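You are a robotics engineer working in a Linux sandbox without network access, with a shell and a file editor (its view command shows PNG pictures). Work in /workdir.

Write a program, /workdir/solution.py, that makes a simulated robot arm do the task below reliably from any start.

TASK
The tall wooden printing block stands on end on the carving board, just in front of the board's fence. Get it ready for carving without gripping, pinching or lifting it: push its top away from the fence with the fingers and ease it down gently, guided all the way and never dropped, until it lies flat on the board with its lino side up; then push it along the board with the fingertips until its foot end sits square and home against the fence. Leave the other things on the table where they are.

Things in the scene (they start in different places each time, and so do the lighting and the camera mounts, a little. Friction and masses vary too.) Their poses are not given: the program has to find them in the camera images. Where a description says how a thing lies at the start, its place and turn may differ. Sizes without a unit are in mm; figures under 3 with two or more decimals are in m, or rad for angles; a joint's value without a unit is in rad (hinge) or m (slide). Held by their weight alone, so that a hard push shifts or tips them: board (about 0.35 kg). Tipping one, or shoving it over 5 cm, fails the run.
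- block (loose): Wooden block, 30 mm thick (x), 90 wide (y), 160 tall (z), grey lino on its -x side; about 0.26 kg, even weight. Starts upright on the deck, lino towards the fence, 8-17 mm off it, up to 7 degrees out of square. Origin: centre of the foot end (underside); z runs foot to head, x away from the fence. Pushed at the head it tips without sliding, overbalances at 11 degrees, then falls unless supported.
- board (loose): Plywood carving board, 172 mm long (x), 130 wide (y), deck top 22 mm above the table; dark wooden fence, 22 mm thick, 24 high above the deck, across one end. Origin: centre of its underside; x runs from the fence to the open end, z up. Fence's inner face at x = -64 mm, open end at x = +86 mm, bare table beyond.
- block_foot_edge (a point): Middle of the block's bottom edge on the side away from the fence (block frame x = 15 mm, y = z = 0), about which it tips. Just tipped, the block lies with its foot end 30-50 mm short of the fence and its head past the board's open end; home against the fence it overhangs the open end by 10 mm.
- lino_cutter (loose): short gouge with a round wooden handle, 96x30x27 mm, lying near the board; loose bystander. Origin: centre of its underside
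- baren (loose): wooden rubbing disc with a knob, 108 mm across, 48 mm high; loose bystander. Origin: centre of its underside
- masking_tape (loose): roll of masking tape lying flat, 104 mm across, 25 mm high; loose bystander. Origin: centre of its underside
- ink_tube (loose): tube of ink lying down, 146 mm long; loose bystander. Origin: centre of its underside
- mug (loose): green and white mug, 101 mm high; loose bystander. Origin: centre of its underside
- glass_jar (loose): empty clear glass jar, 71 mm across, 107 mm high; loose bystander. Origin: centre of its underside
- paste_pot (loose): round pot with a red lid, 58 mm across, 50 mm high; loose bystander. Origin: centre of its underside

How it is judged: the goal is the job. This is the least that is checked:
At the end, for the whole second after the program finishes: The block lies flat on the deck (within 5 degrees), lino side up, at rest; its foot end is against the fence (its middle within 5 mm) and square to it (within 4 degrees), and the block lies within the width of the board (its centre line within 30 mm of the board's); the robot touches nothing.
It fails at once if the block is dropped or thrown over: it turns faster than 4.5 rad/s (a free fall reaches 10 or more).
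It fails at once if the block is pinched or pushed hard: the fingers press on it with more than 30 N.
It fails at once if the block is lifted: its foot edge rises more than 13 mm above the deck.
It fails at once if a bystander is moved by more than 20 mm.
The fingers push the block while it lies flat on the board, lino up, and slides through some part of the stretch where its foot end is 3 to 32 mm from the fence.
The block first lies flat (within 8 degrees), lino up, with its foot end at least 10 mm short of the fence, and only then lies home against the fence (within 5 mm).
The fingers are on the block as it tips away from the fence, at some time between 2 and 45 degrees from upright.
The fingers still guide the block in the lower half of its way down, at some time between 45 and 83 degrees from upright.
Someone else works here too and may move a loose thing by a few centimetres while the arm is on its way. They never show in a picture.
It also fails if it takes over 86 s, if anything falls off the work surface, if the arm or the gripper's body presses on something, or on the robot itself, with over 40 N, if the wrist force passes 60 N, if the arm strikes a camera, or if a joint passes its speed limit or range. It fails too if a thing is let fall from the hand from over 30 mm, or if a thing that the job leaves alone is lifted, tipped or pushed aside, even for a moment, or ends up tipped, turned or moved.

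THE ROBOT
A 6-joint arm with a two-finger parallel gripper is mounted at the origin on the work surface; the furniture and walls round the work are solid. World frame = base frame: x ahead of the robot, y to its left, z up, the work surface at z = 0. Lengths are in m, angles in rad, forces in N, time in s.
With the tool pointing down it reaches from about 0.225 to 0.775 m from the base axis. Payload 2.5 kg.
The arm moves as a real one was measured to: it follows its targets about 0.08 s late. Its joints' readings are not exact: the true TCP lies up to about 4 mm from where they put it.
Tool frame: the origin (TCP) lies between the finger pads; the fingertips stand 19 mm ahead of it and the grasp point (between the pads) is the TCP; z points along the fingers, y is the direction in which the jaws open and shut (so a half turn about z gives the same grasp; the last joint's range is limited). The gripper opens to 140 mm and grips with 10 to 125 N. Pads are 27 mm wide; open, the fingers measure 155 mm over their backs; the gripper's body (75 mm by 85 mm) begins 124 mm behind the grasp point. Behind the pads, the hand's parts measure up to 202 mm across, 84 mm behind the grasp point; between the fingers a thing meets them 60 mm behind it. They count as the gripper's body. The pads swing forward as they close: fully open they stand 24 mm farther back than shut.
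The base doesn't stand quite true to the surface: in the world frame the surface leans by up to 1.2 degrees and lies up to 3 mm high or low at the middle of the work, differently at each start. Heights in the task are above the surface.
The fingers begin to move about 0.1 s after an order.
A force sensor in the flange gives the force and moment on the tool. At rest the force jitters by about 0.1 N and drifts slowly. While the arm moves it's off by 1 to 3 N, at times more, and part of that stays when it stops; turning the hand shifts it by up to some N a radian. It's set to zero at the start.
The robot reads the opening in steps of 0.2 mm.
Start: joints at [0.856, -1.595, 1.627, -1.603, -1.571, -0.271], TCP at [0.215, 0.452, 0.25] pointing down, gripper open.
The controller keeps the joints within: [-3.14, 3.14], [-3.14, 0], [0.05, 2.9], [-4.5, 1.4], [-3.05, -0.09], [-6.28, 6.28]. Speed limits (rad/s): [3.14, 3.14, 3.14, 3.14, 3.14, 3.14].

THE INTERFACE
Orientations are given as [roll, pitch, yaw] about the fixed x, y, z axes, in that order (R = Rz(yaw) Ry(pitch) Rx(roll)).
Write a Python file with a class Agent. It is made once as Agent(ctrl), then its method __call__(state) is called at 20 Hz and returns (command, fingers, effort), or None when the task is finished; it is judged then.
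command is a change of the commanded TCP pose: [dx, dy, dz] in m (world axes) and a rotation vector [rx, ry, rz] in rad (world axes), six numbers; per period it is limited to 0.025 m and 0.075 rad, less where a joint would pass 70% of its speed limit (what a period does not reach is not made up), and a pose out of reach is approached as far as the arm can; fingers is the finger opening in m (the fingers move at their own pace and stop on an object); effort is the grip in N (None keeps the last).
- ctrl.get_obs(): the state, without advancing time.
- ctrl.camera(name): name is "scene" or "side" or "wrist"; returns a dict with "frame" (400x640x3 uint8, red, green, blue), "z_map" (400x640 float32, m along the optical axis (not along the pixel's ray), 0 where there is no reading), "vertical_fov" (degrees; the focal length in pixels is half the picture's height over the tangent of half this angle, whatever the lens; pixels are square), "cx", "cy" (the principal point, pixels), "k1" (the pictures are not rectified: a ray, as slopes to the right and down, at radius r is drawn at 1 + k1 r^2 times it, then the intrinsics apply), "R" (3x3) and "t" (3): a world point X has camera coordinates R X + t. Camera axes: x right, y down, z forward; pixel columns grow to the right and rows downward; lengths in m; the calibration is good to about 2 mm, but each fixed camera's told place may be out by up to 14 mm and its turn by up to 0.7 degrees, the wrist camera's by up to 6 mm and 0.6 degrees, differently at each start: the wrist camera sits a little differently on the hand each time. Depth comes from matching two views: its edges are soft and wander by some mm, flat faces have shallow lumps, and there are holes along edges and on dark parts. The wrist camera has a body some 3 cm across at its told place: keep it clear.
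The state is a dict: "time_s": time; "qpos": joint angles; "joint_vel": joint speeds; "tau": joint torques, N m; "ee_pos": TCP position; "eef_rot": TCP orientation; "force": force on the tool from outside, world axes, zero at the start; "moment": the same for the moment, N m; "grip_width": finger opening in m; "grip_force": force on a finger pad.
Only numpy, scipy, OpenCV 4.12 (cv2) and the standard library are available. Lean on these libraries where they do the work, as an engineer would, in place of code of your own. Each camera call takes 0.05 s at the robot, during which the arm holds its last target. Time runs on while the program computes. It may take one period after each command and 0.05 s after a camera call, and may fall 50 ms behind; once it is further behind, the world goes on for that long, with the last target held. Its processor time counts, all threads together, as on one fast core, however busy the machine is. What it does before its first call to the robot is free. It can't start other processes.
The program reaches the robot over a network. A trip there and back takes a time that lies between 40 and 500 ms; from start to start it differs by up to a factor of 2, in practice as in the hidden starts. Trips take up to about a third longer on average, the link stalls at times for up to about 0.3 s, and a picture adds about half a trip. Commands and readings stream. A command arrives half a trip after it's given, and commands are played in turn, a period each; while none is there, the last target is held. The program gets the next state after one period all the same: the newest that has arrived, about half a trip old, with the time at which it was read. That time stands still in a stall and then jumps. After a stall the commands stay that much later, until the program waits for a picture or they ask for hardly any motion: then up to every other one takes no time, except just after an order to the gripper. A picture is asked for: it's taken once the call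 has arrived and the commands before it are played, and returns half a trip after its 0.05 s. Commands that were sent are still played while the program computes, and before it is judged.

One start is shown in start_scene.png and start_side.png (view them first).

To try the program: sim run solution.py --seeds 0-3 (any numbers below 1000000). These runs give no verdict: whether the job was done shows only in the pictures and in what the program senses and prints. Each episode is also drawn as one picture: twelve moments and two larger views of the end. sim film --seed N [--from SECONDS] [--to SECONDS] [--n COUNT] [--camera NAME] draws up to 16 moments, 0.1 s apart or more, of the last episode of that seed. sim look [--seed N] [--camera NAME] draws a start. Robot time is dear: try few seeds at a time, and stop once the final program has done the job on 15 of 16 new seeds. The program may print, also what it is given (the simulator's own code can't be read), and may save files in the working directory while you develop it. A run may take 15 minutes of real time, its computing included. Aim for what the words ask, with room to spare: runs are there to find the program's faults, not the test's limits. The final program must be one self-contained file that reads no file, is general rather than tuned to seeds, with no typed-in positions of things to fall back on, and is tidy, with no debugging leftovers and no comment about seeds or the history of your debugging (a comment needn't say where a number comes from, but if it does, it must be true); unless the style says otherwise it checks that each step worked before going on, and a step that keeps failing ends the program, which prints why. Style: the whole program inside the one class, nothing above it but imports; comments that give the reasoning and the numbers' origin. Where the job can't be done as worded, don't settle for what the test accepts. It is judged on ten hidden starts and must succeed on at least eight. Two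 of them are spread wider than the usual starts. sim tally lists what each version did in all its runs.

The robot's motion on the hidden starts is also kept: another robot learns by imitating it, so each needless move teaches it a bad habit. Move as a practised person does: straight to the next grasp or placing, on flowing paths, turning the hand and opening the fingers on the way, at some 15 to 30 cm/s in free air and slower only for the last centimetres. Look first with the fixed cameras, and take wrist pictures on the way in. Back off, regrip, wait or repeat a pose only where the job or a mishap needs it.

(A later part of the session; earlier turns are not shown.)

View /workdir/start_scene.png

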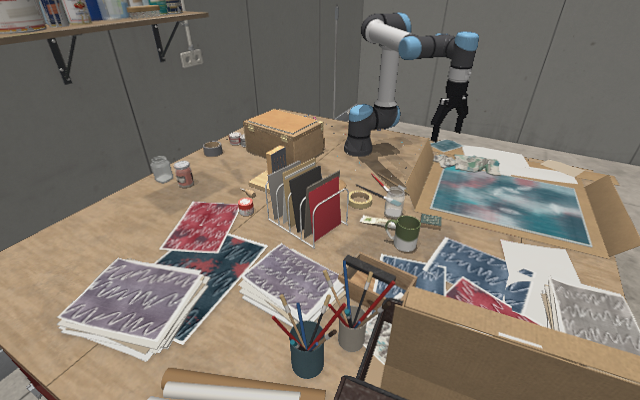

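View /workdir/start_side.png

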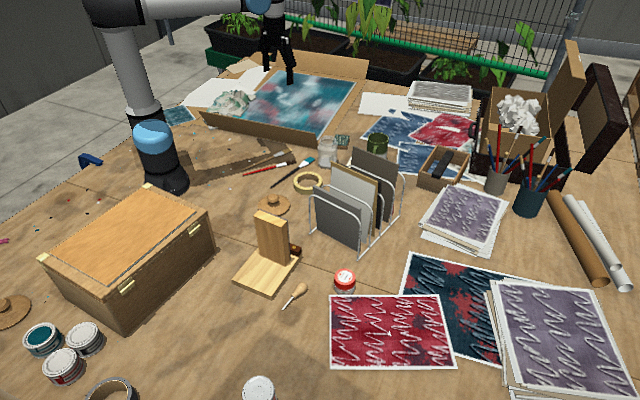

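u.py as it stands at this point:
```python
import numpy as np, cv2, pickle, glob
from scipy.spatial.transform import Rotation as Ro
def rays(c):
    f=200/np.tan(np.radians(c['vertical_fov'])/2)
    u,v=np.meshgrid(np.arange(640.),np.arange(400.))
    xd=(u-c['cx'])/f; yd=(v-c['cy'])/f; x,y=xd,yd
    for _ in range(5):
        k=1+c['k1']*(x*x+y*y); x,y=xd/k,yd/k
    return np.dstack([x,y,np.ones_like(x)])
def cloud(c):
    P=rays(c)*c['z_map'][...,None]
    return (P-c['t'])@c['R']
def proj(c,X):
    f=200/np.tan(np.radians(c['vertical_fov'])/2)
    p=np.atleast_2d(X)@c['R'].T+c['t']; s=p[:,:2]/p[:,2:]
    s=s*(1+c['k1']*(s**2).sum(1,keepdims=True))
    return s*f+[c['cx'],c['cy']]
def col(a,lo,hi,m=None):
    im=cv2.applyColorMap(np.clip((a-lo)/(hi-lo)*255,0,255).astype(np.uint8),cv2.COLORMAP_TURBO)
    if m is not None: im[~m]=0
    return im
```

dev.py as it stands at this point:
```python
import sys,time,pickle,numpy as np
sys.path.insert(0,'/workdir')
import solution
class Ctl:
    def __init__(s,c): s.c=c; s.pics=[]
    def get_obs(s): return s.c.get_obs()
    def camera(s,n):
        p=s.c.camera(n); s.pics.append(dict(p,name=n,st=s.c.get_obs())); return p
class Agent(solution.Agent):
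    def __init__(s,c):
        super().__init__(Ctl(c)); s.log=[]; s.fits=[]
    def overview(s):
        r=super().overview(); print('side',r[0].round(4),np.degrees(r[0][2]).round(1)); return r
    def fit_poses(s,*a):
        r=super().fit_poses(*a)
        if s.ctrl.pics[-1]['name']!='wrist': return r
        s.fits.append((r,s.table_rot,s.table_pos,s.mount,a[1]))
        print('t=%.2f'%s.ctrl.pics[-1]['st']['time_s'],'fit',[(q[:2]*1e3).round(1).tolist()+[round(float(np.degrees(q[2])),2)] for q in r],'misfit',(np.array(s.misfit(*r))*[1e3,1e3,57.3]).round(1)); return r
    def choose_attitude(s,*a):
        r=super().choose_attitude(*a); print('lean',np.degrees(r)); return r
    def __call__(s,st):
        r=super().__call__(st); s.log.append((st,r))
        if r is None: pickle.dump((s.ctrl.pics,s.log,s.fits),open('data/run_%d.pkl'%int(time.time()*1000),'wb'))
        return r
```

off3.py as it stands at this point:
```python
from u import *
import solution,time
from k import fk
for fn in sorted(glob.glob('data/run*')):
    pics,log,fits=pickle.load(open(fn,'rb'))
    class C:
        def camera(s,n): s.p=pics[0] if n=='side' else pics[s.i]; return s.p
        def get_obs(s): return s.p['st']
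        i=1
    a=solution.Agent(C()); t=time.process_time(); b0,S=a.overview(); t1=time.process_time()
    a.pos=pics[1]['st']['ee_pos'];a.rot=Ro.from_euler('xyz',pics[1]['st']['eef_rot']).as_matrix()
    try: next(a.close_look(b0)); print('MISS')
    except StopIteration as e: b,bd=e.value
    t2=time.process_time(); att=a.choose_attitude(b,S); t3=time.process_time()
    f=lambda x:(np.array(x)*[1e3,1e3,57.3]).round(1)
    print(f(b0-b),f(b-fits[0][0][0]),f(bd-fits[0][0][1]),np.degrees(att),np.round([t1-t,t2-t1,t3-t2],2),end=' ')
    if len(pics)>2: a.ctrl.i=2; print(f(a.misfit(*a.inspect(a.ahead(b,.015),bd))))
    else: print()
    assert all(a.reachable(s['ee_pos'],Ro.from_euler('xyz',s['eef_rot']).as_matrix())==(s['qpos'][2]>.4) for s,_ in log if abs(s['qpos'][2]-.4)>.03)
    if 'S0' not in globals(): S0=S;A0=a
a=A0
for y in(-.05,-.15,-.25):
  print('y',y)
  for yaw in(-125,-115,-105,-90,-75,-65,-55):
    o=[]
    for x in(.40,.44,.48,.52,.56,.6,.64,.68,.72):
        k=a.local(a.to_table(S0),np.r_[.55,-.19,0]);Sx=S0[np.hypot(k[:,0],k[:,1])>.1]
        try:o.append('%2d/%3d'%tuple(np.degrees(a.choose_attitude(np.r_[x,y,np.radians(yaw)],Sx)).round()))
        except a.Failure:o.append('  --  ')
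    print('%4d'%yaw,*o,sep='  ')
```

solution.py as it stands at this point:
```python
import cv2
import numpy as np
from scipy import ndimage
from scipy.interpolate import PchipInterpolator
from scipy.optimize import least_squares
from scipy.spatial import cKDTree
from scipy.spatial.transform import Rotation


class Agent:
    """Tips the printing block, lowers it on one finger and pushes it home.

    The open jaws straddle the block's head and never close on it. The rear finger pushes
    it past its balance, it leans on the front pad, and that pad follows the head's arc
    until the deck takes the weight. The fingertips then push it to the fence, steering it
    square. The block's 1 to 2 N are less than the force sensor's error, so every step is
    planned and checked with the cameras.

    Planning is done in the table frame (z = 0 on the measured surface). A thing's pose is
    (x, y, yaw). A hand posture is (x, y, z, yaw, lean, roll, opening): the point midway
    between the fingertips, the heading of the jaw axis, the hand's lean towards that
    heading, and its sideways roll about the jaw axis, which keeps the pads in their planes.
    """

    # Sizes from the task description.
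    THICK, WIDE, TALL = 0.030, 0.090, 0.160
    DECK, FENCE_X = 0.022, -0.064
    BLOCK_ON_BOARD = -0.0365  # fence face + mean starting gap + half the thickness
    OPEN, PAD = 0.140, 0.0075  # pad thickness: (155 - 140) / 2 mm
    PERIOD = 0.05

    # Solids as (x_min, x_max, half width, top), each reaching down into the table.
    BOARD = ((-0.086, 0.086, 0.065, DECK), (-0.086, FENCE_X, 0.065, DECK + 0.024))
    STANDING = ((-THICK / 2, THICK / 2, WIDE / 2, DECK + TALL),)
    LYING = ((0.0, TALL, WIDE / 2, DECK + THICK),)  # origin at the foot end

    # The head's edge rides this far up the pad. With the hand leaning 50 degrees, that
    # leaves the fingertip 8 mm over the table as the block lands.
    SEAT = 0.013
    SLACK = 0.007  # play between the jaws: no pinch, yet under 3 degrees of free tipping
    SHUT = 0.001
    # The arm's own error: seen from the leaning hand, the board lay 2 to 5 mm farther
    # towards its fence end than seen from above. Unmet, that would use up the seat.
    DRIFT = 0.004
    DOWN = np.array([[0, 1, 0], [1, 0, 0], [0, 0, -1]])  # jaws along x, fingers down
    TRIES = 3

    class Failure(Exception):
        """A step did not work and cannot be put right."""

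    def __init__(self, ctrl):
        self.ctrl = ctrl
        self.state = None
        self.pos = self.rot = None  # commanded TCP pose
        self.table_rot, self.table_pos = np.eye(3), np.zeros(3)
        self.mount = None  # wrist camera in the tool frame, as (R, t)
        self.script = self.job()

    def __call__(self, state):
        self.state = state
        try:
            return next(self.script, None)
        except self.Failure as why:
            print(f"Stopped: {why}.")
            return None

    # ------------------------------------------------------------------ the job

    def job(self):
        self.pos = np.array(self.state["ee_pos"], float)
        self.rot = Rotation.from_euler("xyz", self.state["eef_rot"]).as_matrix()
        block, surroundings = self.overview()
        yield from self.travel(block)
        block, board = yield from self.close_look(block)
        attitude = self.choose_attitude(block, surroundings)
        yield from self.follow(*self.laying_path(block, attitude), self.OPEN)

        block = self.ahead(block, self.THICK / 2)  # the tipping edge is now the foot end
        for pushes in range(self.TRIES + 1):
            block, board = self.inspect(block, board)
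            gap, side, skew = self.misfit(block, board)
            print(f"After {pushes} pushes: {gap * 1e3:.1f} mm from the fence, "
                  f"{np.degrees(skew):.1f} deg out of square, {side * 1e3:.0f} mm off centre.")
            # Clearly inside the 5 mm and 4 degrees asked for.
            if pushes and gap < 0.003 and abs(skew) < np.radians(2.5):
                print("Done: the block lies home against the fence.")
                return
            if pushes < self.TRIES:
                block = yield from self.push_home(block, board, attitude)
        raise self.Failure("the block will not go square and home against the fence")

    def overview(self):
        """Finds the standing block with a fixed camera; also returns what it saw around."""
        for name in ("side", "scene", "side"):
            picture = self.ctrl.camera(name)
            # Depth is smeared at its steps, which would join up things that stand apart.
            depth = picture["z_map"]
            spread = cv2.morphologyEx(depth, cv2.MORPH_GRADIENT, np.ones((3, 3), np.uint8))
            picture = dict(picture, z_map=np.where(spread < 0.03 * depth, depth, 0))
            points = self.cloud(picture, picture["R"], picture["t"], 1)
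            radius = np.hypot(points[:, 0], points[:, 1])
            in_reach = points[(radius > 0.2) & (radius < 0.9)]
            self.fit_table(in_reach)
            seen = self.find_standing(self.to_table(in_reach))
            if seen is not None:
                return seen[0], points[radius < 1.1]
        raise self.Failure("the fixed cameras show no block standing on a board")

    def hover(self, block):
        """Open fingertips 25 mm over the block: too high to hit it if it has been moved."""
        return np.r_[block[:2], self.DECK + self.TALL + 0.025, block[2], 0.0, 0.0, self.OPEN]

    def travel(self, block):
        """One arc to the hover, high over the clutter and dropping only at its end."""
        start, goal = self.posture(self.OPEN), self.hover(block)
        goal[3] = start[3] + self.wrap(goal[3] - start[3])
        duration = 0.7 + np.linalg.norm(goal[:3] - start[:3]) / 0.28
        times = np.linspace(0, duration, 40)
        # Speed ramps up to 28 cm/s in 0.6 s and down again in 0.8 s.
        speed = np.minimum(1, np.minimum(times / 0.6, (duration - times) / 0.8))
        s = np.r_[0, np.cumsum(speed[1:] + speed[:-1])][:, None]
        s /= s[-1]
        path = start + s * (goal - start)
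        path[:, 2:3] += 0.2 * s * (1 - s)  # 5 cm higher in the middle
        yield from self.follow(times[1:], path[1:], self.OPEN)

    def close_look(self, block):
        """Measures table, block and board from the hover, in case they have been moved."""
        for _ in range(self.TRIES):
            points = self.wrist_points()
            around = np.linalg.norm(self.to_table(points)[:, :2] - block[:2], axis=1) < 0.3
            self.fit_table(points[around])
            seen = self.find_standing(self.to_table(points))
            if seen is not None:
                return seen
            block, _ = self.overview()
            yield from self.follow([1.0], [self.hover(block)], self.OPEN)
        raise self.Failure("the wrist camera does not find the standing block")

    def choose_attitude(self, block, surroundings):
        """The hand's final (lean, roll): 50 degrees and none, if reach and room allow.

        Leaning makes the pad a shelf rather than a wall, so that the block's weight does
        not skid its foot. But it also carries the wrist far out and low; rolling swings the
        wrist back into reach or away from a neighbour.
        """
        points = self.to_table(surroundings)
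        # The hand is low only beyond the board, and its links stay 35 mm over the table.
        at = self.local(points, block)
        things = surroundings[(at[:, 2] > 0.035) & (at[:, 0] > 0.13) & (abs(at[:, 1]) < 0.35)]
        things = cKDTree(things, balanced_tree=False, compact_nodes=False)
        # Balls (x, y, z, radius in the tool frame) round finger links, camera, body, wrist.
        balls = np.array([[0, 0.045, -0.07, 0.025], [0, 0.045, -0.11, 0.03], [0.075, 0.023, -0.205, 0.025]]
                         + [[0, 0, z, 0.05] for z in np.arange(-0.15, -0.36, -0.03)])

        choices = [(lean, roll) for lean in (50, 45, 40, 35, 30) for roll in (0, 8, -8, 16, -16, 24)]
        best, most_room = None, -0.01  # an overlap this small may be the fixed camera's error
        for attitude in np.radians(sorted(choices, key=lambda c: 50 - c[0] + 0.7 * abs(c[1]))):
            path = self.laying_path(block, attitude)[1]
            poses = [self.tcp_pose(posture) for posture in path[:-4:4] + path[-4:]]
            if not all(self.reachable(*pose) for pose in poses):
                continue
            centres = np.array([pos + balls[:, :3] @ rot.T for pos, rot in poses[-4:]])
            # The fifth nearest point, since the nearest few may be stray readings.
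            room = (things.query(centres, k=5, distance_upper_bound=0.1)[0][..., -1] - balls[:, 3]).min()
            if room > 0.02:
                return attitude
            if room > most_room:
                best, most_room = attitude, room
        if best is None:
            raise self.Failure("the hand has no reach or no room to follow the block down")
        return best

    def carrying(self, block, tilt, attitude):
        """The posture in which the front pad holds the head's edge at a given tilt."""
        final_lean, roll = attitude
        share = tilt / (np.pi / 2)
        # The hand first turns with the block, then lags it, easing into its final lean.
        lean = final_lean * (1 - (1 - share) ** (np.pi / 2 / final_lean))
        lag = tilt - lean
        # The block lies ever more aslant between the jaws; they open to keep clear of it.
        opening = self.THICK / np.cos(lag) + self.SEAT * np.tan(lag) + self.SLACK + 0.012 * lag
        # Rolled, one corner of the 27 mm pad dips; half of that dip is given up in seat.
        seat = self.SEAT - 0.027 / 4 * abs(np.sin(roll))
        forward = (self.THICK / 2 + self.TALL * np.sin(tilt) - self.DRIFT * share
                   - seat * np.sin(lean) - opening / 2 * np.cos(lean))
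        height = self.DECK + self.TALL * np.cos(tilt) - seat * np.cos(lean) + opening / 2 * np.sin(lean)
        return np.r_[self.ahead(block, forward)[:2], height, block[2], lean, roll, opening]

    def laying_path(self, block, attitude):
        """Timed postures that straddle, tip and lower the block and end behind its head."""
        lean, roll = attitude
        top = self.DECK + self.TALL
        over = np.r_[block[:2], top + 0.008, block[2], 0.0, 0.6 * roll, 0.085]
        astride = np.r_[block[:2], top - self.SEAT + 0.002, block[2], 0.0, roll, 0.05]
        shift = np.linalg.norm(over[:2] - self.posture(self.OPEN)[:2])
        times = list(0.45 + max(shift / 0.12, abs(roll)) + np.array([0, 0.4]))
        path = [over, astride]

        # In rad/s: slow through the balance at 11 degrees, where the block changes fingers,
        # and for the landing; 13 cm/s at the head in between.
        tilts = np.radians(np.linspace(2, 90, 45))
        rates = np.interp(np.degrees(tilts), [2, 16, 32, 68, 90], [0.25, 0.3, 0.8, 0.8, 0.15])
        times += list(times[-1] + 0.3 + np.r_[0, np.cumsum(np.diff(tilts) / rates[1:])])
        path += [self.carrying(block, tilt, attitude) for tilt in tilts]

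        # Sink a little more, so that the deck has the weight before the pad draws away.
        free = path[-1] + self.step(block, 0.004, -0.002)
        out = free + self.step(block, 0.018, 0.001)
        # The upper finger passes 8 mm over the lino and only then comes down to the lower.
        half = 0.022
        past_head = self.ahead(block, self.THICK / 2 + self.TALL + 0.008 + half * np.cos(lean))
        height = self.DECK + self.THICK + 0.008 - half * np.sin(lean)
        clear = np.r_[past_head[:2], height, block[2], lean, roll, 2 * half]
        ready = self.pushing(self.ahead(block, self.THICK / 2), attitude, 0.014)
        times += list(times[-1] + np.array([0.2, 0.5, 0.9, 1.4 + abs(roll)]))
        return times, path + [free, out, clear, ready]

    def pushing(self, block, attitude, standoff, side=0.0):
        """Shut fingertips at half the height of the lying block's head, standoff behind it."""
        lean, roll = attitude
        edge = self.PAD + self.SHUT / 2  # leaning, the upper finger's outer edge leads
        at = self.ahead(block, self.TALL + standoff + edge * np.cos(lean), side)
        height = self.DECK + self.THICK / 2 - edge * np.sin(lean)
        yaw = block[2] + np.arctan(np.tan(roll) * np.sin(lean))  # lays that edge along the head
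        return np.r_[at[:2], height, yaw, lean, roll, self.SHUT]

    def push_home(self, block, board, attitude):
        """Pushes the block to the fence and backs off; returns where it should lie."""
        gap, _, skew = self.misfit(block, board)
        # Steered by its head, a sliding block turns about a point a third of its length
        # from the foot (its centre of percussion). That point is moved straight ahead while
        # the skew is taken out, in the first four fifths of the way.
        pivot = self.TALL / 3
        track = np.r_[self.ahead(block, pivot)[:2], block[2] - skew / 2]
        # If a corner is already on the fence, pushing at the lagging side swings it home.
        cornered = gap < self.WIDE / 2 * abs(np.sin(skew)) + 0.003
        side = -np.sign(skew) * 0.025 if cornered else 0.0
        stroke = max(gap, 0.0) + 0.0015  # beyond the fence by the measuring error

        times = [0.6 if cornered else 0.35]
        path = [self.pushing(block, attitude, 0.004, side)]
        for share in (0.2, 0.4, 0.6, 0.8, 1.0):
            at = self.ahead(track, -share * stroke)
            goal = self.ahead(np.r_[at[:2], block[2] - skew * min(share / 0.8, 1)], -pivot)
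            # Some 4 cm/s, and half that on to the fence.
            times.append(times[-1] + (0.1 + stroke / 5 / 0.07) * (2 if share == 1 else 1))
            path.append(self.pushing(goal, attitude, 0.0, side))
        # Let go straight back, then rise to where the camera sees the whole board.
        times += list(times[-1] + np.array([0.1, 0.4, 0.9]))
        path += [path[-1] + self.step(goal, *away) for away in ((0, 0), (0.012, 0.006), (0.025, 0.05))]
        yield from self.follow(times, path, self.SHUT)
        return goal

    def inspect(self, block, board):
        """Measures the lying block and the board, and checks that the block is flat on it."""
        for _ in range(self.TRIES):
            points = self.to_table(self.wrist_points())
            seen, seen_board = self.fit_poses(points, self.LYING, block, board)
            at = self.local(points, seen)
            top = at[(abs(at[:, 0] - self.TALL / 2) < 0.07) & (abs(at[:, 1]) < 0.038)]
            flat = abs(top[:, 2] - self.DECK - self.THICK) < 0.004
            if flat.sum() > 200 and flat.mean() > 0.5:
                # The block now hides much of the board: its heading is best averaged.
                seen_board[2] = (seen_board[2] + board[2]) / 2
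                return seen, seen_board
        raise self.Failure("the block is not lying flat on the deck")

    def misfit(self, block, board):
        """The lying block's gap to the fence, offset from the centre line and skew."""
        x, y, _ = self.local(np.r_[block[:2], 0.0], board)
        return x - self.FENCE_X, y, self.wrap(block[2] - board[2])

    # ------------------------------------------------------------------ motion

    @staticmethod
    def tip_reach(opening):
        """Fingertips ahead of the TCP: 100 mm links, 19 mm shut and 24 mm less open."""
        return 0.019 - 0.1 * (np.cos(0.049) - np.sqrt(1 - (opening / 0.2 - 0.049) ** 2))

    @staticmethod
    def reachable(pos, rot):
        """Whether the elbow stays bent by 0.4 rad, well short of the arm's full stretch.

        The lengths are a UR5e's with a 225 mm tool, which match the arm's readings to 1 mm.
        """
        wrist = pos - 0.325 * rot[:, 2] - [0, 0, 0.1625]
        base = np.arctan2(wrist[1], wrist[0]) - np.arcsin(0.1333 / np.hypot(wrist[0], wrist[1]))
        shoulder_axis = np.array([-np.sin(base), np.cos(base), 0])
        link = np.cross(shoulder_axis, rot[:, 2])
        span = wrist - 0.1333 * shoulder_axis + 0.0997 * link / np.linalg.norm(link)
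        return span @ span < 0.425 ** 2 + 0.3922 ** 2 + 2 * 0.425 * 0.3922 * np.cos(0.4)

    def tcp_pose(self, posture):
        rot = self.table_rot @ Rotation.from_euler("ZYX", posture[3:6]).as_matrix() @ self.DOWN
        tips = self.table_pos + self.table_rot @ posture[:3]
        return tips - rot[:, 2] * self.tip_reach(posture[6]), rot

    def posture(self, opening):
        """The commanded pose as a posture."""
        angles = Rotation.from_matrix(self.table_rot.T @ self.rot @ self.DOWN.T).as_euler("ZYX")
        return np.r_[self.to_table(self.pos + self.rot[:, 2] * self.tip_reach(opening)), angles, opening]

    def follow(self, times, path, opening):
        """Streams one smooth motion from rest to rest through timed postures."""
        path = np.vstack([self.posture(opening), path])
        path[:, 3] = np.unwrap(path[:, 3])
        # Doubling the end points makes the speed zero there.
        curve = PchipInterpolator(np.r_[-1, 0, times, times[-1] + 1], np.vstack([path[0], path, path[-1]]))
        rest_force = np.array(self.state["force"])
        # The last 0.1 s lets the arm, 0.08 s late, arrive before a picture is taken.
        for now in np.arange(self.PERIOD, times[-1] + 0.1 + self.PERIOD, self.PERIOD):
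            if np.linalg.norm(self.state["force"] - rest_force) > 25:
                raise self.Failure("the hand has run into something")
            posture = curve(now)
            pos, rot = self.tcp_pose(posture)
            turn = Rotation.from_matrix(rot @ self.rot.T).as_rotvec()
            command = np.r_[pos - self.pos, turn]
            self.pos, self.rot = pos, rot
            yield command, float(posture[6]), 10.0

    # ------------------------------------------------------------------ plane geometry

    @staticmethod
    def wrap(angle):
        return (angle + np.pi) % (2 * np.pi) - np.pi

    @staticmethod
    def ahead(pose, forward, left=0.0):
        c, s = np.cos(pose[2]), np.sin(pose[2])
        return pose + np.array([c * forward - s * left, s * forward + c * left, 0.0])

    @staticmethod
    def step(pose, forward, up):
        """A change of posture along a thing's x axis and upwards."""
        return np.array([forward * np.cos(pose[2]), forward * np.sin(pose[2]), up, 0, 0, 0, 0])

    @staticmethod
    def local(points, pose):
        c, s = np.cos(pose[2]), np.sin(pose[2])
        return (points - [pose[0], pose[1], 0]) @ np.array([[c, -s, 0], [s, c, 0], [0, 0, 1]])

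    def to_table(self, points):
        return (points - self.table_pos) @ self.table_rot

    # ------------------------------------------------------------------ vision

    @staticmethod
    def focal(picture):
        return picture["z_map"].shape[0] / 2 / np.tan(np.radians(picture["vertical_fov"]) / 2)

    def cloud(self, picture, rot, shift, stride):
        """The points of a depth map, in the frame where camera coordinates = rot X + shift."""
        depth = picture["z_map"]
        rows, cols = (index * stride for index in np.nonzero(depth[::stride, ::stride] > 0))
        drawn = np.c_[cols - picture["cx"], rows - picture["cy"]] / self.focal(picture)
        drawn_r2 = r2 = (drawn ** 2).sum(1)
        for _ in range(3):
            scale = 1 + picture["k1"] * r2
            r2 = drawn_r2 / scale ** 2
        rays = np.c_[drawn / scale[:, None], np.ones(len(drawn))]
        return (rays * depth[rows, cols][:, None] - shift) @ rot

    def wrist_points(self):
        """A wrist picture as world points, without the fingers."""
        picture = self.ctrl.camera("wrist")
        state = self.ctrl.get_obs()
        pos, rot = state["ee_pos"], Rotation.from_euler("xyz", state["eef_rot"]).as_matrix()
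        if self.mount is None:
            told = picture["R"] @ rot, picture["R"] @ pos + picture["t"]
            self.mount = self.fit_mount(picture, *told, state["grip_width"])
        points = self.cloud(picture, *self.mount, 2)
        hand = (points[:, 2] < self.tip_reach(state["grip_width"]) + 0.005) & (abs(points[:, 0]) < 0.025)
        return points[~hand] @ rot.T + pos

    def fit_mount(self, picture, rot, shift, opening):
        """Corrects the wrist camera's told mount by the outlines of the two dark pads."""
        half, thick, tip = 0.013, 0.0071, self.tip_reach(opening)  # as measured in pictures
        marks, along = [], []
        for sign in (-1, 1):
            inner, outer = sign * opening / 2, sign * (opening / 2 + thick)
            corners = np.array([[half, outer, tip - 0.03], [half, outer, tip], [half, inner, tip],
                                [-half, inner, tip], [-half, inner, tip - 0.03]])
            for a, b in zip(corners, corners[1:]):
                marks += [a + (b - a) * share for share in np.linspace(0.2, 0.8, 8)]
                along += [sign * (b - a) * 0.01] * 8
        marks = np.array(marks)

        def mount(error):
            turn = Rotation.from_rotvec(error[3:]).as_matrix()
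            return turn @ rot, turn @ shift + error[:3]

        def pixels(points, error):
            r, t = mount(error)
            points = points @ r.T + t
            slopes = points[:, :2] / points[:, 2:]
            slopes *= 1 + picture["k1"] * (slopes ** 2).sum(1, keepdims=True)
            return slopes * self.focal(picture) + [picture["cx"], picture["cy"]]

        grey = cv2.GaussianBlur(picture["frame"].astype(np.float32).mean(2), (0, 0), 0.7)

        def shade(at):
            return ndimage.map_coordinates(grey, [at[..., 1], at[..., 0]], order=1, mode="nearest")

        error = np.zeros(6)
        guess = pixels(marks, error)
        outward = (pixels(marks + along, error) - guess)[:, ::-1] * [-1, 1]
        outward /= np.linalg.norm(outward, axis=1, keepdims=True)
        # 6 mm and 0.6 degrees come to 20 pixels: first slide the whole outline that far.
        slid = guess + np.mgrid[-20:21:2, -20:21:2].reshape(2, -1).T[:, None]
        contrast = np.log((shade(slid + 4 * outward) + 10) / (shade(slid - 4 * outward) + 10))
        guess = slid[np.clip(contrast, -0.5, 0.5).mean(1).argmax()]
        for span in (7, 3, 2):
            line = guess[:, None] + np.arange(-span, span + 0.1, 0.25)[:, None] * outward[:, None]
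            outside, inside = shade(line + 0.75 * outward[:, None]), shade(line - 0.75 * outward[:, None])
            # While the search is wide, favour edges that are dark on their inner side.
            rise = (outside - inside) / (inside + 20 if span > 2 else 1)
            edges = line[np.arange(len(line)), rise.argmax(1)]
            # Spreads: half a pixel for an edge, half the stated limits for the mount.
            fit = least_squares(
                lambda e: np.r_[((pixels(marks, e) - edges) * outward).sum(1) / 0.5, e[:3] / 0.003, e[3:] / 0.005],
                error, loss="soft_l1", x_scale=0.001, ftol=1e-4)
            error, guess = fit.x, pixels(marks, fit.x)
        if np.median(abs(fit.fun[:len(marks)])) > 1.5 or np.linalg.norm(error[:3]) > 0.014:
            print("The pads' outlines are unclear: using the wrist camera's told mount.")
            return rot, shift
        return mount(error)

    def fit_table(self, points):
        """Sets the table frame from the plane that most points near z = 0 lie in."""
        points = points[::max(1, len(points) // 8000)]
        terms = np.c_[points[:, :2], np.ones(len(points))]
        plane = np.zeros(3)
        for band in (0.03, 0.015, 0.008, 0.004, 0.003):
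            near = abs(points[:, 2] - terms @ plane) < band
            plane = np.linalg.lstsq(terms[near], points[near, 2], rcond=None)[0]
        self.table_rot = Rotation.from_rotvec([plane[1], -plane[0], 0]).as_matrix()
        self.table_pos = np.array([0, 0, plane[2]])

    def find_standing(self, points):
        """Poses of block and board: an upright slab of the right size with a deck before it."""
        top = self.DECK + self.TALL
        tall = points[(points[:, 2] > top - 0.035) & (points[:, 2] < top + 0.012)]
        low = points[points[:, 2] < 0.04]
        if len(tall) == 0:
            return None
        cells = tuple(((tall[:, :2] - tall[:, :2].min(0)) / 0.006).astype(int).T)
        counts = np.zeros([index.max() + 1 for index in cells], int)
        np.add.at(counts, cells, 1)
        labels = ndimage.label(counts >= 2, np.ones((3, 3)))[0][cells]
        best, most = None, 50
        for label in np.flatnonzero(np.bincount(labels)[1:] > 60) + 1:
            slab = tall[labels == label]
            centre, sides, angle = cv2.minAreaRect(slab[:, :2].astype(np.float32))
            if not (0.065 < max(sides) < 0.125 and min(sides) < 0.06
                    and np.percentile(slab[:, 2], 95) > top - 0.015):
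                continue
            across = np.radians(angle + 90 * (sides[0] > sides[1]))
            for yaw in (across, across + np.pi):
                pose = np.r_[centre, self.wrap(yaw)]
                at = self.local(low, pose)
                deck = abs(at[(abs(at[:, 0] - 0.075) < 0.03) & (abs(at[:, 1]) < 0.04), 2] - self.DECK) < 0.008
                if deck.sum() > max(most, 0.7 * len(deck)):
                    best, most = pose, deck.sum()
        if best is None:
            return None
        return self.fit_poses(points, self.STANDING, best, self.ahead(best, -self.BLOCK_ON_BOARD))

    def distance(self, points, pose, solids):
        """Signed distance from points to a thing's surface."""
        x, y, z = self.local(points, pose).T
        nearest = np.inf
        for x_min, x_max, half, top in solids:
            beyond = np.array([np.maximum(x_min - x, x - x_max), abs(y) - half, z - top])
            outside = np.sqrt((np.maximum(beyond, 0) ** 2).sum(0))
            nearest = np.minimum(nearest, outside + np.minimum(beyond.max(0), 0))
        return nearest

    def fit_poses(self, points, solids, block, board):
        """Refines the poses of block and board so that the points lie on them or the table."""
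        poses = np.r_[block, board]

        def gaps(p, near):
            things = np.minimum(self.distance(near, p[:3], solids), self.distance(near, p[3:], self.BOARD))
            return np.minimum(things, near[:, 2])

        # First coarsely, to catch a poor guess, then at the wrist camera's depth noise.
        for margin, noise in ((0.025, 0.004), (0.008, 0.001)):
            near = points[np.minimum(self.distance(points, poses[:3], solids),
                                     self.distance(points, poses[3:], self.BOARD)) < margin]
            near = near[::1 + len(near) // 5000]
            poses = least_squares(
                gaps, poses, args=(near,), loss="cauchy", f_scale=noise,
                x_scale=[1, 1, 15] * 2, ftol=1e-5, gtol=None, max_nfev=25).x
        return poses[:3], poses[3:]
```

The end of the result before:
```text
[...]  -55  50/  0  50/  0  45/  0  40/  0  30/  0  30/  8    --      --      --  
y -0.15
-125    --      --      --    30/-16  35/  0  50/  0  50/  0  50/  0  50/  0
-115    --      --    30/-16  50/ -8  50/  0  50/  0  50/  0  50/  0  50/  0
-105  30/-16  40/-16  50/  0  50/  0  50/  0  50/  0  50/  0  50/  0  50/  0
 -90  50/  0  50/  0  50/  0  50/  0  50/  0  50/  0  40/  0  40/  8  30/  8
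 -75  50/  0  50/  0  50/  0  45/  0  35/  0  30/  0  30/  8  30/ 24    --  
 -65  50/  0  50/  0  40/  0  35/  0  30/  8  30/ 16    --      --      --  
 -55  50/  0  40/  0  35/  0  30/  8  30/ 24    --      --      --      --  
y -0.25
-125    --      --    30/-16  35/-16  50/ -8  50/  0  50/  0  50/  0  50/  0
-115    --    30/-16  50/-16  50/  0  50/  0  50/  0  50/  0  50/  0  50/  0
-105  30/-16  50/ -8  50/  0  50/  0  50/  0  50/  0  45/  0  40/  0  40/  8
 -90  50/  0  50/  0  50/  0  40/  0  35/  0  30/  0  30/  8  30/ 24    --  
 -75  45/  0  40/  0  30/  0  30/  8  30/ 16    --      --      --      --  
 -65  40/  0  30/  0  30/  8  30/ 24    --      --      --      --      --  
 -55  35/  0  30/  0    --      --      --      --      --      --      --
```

```bash
cd /workdir; cat > r.py <<'E'
from u import *
import solution
a=solution.Agent(None)
def D(pos,rot):
    wrist = pos - 0.325 * rot[:, 2] - [0, 0, 0.1625]
    base = np.arctan2(wrist[1], wrist[0]) - np.arcsin(0.1333 / np.hypot(wrist[0], wrist[1]))
    m = np.array([-np.sin(base), np.cos(base), 0]); link = np.cross(m, rot[:, 2])
    return np.linalg.norm(wrist - 0.1333 * m + 0.0997 * link / np.linalg.norm(link))
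for b in([.648,-.155,-71.5],[.65,-.2,-65],[.56,-.25,-75]):
  b=np.r_[b[:2],np.radians(b[2])];print(b)
  for lean in(50,40,30):
    for roll in(0,15,30,45):
        att=np.radians([lean,roll])
        print(lean,roll,[int(1e3*D(*a.tcp_pose(a.carrying(b,t,att)))) for t in np.radians([0,15,30,45,60,75,90])],'push',int(1e3*D(*a.tcp_pose(a.pushing(a.ahead(b,.015),att,.014)))))
  print([(l,int(1e3*D(*a.tcp_pose(a.pushing(a.ahead(b,.015),np.radians([l,0]),.014))))) for l in(0,10,20,30)])
E
python3 r.py; for s in $(seq 100 131); do sim look --seed $s --camera side; done | awk '{print $2}' > looks.txt; python3 -c "
import cv2,numpy as np
im=[cv2.imread(l.strip())[140:380,150:390] for l in open('looks.txt')]
cv2.imwrite('m.png',np.vstack([np.hstack(im[i:i+8]) for i in range(0,32,8)]))"
```

View /workdir/m.png

```text
[ 0.648      -0.155      -1.24791042]
50 0 [652, 720, 779, 827, 861, 879, 879] push 924
50 15 [576, 647, 710, 760, 797, 817, 816] push 906
50 30 [498, 571, 635, 687, 724, 745, 745] push 902
50 45 [422, 493, 556, 607, 645, 666, 668] push 916
40 0 [652, 718, 771, 811, 835, 843, 833] push 885
40 15 [576, 645, 702, 744, 770, 778, 769] push 857
40 30 [498, 569, 627, 670, 697, 707, 698] push 845
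40 45 [422, 491, 549, 592, 620, 631, 624] push 857
30 0 [652, 715, 760, 789, 802, 799, 780] push 844
30 15 [576, 642, 691, 722, 736, 734, 715] push 804
30 30 [498, 565, 616, 648, 664, 663, 646] push 781
30 45 [422, 489, 539, 572, 589, 591, 576] push 786
[(0, 711), (10, 756), (20, 800), (30, 844)]
[ 0.65       -0.2        -1.13446401]
50 0 [664, 746, 817, 872, 911, 933, 933] push 982
50 15 [598, 684, 758, 816, 857, 879, 880] push 967
50 30 [531, 619, 693, 752, 794, 817, 818] push 967
50 45 [468, 553, 625, 683, 724, 748, 750] push 983
40 0 [664, 744, 808, 854, 883, 892, 883] push 940
40 15 [598, 682, 749, 797, 827, 838, 829] push 917
40 30 [531, 617, 685, 734, 765, 776, 768] push 911
40 45 [468, 551, 617, 666, 697, 710, 703] push 928
30 0 [664, 740, 795, 830, 846, 845, 826] push 894
30 15 [598, 678, 736, 772, 790, 789, 770] push 862
30 30 [531, 613, 672, 710, 728, 729, 711] push 847
30 45 [468, 547, 606, 644, 663, 666, 650] push 860
[(0, 747), (10, 797), (20, 847), (30, 894)]
[ 0.56       -0.25       -1.30899694]
50 0 [607, 684, 750, 803, 840, 860, 859] push 908
50 15 [539, 621, 691, 746, 785, 806, 806] push 893
50 30 [470, 554, 626, 682, 722, 744, 744] push 892
50 45 [403, 486, 557, 613, 653, 675, 676] push 908
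40 0 [607, 682, 742, 786, 812, 821, 810] push 866
40 15 [539, 619, 682, 728, 756, 765, 755] push 843
40 30 [470, 552, 617, 664, 693, 704, 694] push 837
40 45 [403, 484, 549, 596, 626, 637, 629] push 853
30 0 [607, 679, 730, 762, 776, 774, 754] push 822
30 15 [539, 615, 670, 704, 719, 718, 698] push 789
30 30 [470, 548, 605, 640, 657, 656, 638] push 773
30 45 [403, 481, 537, 574, 592, 593, 576] push 785
[(0, 677), (10, 726), (20, 775), (30, 822)]
```

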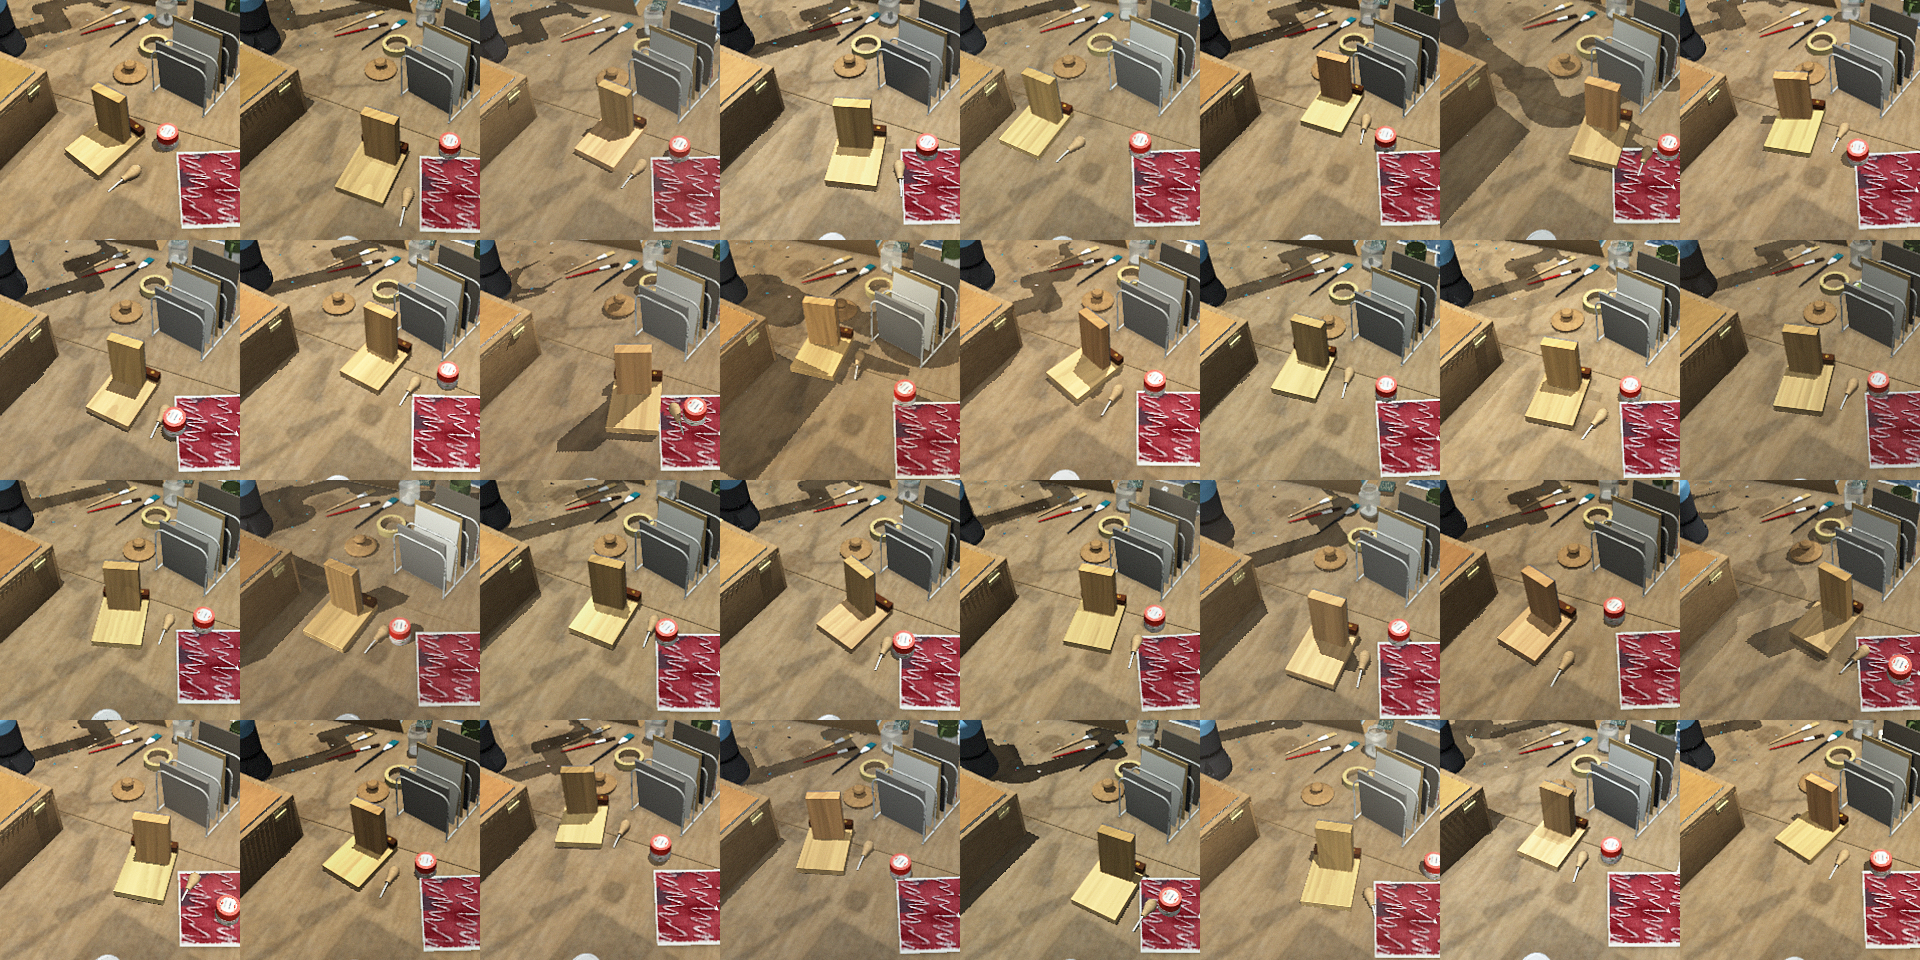

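```bash
cd /workdir; python3 - <<'E'
s=open('solution.py').read()
def rep(a,b):
    global s
    assert s.count(a)==1,a
    s=s.replace(a,b)
def between(a,b,new):
    global s
    s=s[:s.index(a)]+new+s[s.index(b):]
rep('''        attitude = self.choose_attitude(block, surroundings)
        yield from self.follow(*self.laying_path(block, attitude), self.OPEN)
''','''        attitude, push_lean = self.choose_attitudes(block, surroundings)
        yield from self.lay_down(block, attitude, push_lean)
''')
rep("self.push_home(block, board, attitude)","self.push_home(block, board, push_lean)")
between("    def choose_attitude(","    def carrying(",'''    def choose_attitudes(self, block, surroundings):
        """The hand's (lean, roll) at the landing and its lean for the push.

        Leaning makes the pad a shelf rather than a wall, so that the block's weight does
        not skid its foot: 50 degrees, if reach and room allow. But leaning also carries the
        wrist far out and low; rolling swings it back into reach or away from a neighbour.
        """
        # The hand is low only beyond the board, and its links stay 35 mm over the table.
        at = self.local(self.to_table(surroundings), block)
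        things = surroundings[(at[:, 2] > 0.035) & (at[:, 0] > 0.13) & (abs(at[:, 1]) < 0.35)]
        things = cKDTree(things, balanced_tree=False, compact_nodes=False)

        def landing(attitude):
            path = [self.carrying(block, tilt, attitude) for tilt in np.radians([90, 75, 60, 45])]
            return path + self.leaving(block, attitude)

        choices = [(lean, roll) for lean in (50, 45, 40, 35) for roll in (0, 10, -10, 20, -20, 30, -30, 40)]
        choices.sort(key=lambda choice: 50 - choice[0] + 0.6 * abs(choice[1]))
        attitude = self.first_clear(np.radians(choices), landing, things)
        # The push needs no shelf: the hand stands up again only as far as it has to.
        lying = self.ahead(block, self.THICK / 2)
        leans = np.arange(attitude[0], 0.0, -np.radians(8))
        return attitude, self.first_clear(leans, lambda lean: [self.pushing(lying, lean, 0.025)], things)

    def first_clear(self, choices, postures, things):
        """The first choice whose postures are in reach with 20 mm of room, else the roomiest."""
        # Balls (x, y, z, radius in the tool frame) round finger links, camera, body, wrist.
        balls = np.array([[0, 0.045, -0.07, 0.025], [0, 0.045, -0.11, 0.03], [0.075, 0.023, -0.205, 0.025]]
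                         + [[0, 0, z, 0.05] for z in np.arange(-0.15, -0.36, -0.03)])
        best, most_room = None, -0.01  # an overlap this small may be the fixed camera's error
        for choice in choices:
            poses = [self.tcp_pose(posture) for posture in postures(choice)]
            if not all(self.reachable(*pose) for pose in poses):
                continue
            centres = np.array([pos + balls[:, :3] @ rot.T for pos, rot in poses])
            # The fifth nearest point, since the nearest few may be stray readings.
            room = (things.query(centres, k=5, distance_upper_bound=0.08)[0][..., -1] - balls[:, 3]).min()
            if room > 0.02:
                return choice
            if room > most_room:
                best, most_room = choice, room
        if best is None:
            raise self.Failure("the hand has no reach or no room to follow the block down")
        return best

''')
rep('''one corner of the 27 mm pad dips; half of that dip is given up in seat.
        seat = self.SEAT - 0.027 / 4 * abs(np.sin(roll))''','''a corner of the pad, 13 mm from its middle, dips: most of that counts as seat.
        seat = self.SEAT - 0.010 * abs(np.sin(roll))''')
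between("    def laying_path(","        top = self.DECK + self.TALL\n        over",'''    def leaving(self, block, attitude):
        """The postures that slip the fingers out from under and over the landed head."""
        lean, roll = attitude
        # Sink a little more, so that the deck has the weight before the pad draws away.
        free = self.carrying(block, np.pi / 2, attitude) + self.step(block, 0.004, -0.002)
        out = free + self.step(block, 0.018, 0.001)
        # The upper finger passes 10 mm over the lino and only then comes down to the lower.
        half = 0.022
        past_head = self.ahead(block, self.THICK / 2 + self.TALL + 0.008 + half * np.cos(lean))
        height = self.DECK + self.THICK + 0.010 - half * np.sin(lean)
        return [free, out, np.r_[past_head[:2], height, block[2], lean, roll, 2 * half]]

    def lay_down(self, block, attitude, push_lean):
        """In one motion: straddles, tips and lowers the block, and gets behind its head."""
        lean, roll = attitude
''')
between("        # Sink a little more, so that the deck has the weight before the pad draws away.\n        free = path","    def push_home(",'''        times += list(times[-1] + np.array([0.2, 0.5, 0.9]))
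        path += self.leaving(block, attitude)
        times.append(times[-1] + 0.5 + np.hypot(lean - push_lean, roll))
        path.append(self.pushing(self.ahead(block, self.THICK / 2), push_lean, 0.016))
        yield from self.follow(times, path, self.OPEN)

    def pushing(self, block, lean, standoff, side=0.0):
        """Shut fingertips at half the height of the lying block's head, standoff behind it."""
        edge = self.PAD + self.SHUT / 2  # leaning, the upper finger's outer edge leads
        at = self.ahead(block, self.TALL + standoff + edge * np.cos(lean), side)
        height = self.DECK + self.THICK / 2 - edge * np.sin(lean)
        return np.r_[at[:2], height, block[2], lean, 0.0, self.SHUT]

''')
rep("def push_home(self, block, board, attitude)","def push_home(self, block, board, lean)")
rep("self.pushing(block, attitude, 0.004","self.pushing(block, lean, 0.004")
rep("self.pushing(goal, attitude,","self.pushing(goal, lean,")
open('solution.py','w').write(s)
d=open('dev.py').read().replace('choose_attitude','choose_attitudes').replace("np.degrees(r))","np.degrees(r[0]),np.degrees(r[1]))")
open('dev.py','w').write(d)
d=open('off3.py').read().replace("att=a.choose_attitude(b,S)","att=np.hstack(a.choose_attitudes(b,S))").replace("'%2d/%3d'%tuple(np.degrees(a.choose_attitude(np.r_[x,y,np.radians(yaw)],Sx)).round())","'%2d/%3d/%2d'%tuple(np.degrees(np.hstack(a.choose_attitudes(np.r_[x,y,np.radians(yaw)],Sx))).round())").replace("'  --  '","'   --    '")
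open('off3.py','w').write(d)
E
OMP_NUM_THREADS=1 python3 off3.py
```

```text
[16.7 11.4  0.2] [-0.5 -1.5  0. ] [ 0.2  1.2 -0.8] [50.  0. 50.] [0.27 0.22 0.01] [42.2  3.  -6.7]
[ 8.2 -1.9  0.5] [-0.   0.2 -1. ] [-0.4 -0.6 -0.1] [50.  0. 50.] [0.22 0.18 0.01] [41.1 -2.8 -0.8]
[ 3.6 -6.   0.4] [-0.1  1.4 -1.2] [-0.2  0.5 -0.5] [50.  0. 50.] [0.2  0.22 0.02] [38.2 -4.5 -5.9]
[11.  19.  -2.2] [ 0.3  2.  -0.8] [-0.2  2.2 -0.3] [50.  0. 50.] [0.17 0.2  0.01] [45.7  3.  -2.8]
[ 2.1 -3.8  1.1] [-0.  -0.6  0.4] [-0.3  1.  -0.3] [50.  0. 50.] [0.2  0.24 0.02] [42.9 -3.6 -5. ]
[13.4  4.8 -1.8] [ 0.2  2.  -0. ] [-0.4  0.6 -0.1] [50.  0. 50.] [0.2  0.22 0.02] [37.6 -4.1 -5.2]
[ 0.6 11.7 -0.7] [ 0.4 -0.7  0.1] [-0.7  0.8 -1.1] [35. 20. 11.] [0.24 0.24 0.05] 
[  3.  -14.9   0.5] [-0.4  2.5 -0.9] [-0.6  0.4  0. ] [50.  0. 50.] [0.21 0.21 0.02] [44.3 -3.9 -2.4]
y -0.05
-125     --         --         --      50/-30/ 2  45/-10/21  50/  0/42  50/  0/50  50/  0/50  50/  0/50
-115     --         --      50/-20/ 2  50/-10/26  50/  0/50  50/  0/50  50/  0/50  50/  0/50  50/  0/50
-105     --      50/-20/ 2  50/  0/42  50/  0/50  50/  0/50  50/  0/50  50/  0/50  50/  0/50  50/  0/50
 -90  50/-10/50  50/  0/50  50/  0/50  50/  0/50  50/  0/50  50/  0/50  50/  0/50  50/  0/50  50/ 10/42
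 -75  50/  0/50  50/  0/50  50/  0/50  50/  0/50  50/  0/50  45/  0/45  50/ 10/34  50/ 20/26  45/ 20/13
 -65  50/  0/50  50/  0/50  50/  0/50  50/  0/42  50/ 10/34  50/ 20/26  45/ 20/21  50/ 30/10  50/ 40/ 2
 -55  50/  0/50  50/  0/50  45/  0/45  40/  0/32  45/ 20/29  50/ 30/18  50/ 40/10  45/ 40/ 5     --    
y -0.15
-125     --         --         --      45/-20/ 5  50/-10/34  50/  0/50  50/  0/50  50/  0/50  50/  0/50
-115     --         --      50/-20/ 2  45/  0/37  50/  0/50  50/  0/50  50/  0/50  50/  0/50  50/  0/50
-105     --      50/-10/10  50/  0/50  50/  0/50  50/  0/50  50/  0/50  50/  0/50  50/  0/50  50/  0/50
 -90  50/  0/50  50/  0/50  50/  0/50  50/  0/50  50/  0/50  50/  0/50  50/ 10/42  50/ 10/26  50/ 30/18
 -75  50/  0/50  50/  0/50  50/  0/50  45/  0/37  45/ 10/37  50/ 20/26  50/ 30/18  35/ 20/11  35/ 30/ 3
 -65  50/  0/50  50/  0/42  50/ 10/42  50/ 20/34  45/ 20/21  45/ 30/21  40/ 30/ 8  35/ 40/ 3     --    
 -55  50/  0/42  40/  0/40  35/  0/35  40/ 20/24  50/ 40/18  35/ 30/11  35/ 40/ 3     --         --    
y -0.25
-125     --         --         --      50/-20/10  45/  0/37  50/  0/50  50/  0/50  50/  0/50  50/  0/50
-115  50/-30/50  50/-30/ 2  50/-10/18  50/  0/50  50/  0/50  50/  0/50  50/  0/50  50/  0/50  50/  0/50
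-105  50/-20/50  50/-10/50  50/  0/50  50/  0/50  50/  0/50  50/  0/50  45/  0/45  50/ 10/34  50/ 10/ 2
 -90  50/  0/50  50/  0/50  45/  0/45  50/ 10/42  45/ 10/29  50/ 20/26  50/ 20/18  50/ 30/ 2  50/ 40/ 2
 -75  45/  0/45  40/  0/32  50/ 20/34  45/ 20/21  50/ 30/18  50/ 40/ 2  50/ 40/ 2  35/ 40/ 3     --    
 -65  40/  0/32  45/ 20/29  45/ 30/21  50/ 40/18  45/ 40/ 5  35/ 40/ 3     --         --         --    
 -55  35/  0/35  50/ 40/26  35/ 30/19  35/ 40/11     --         --         --         --         --
```

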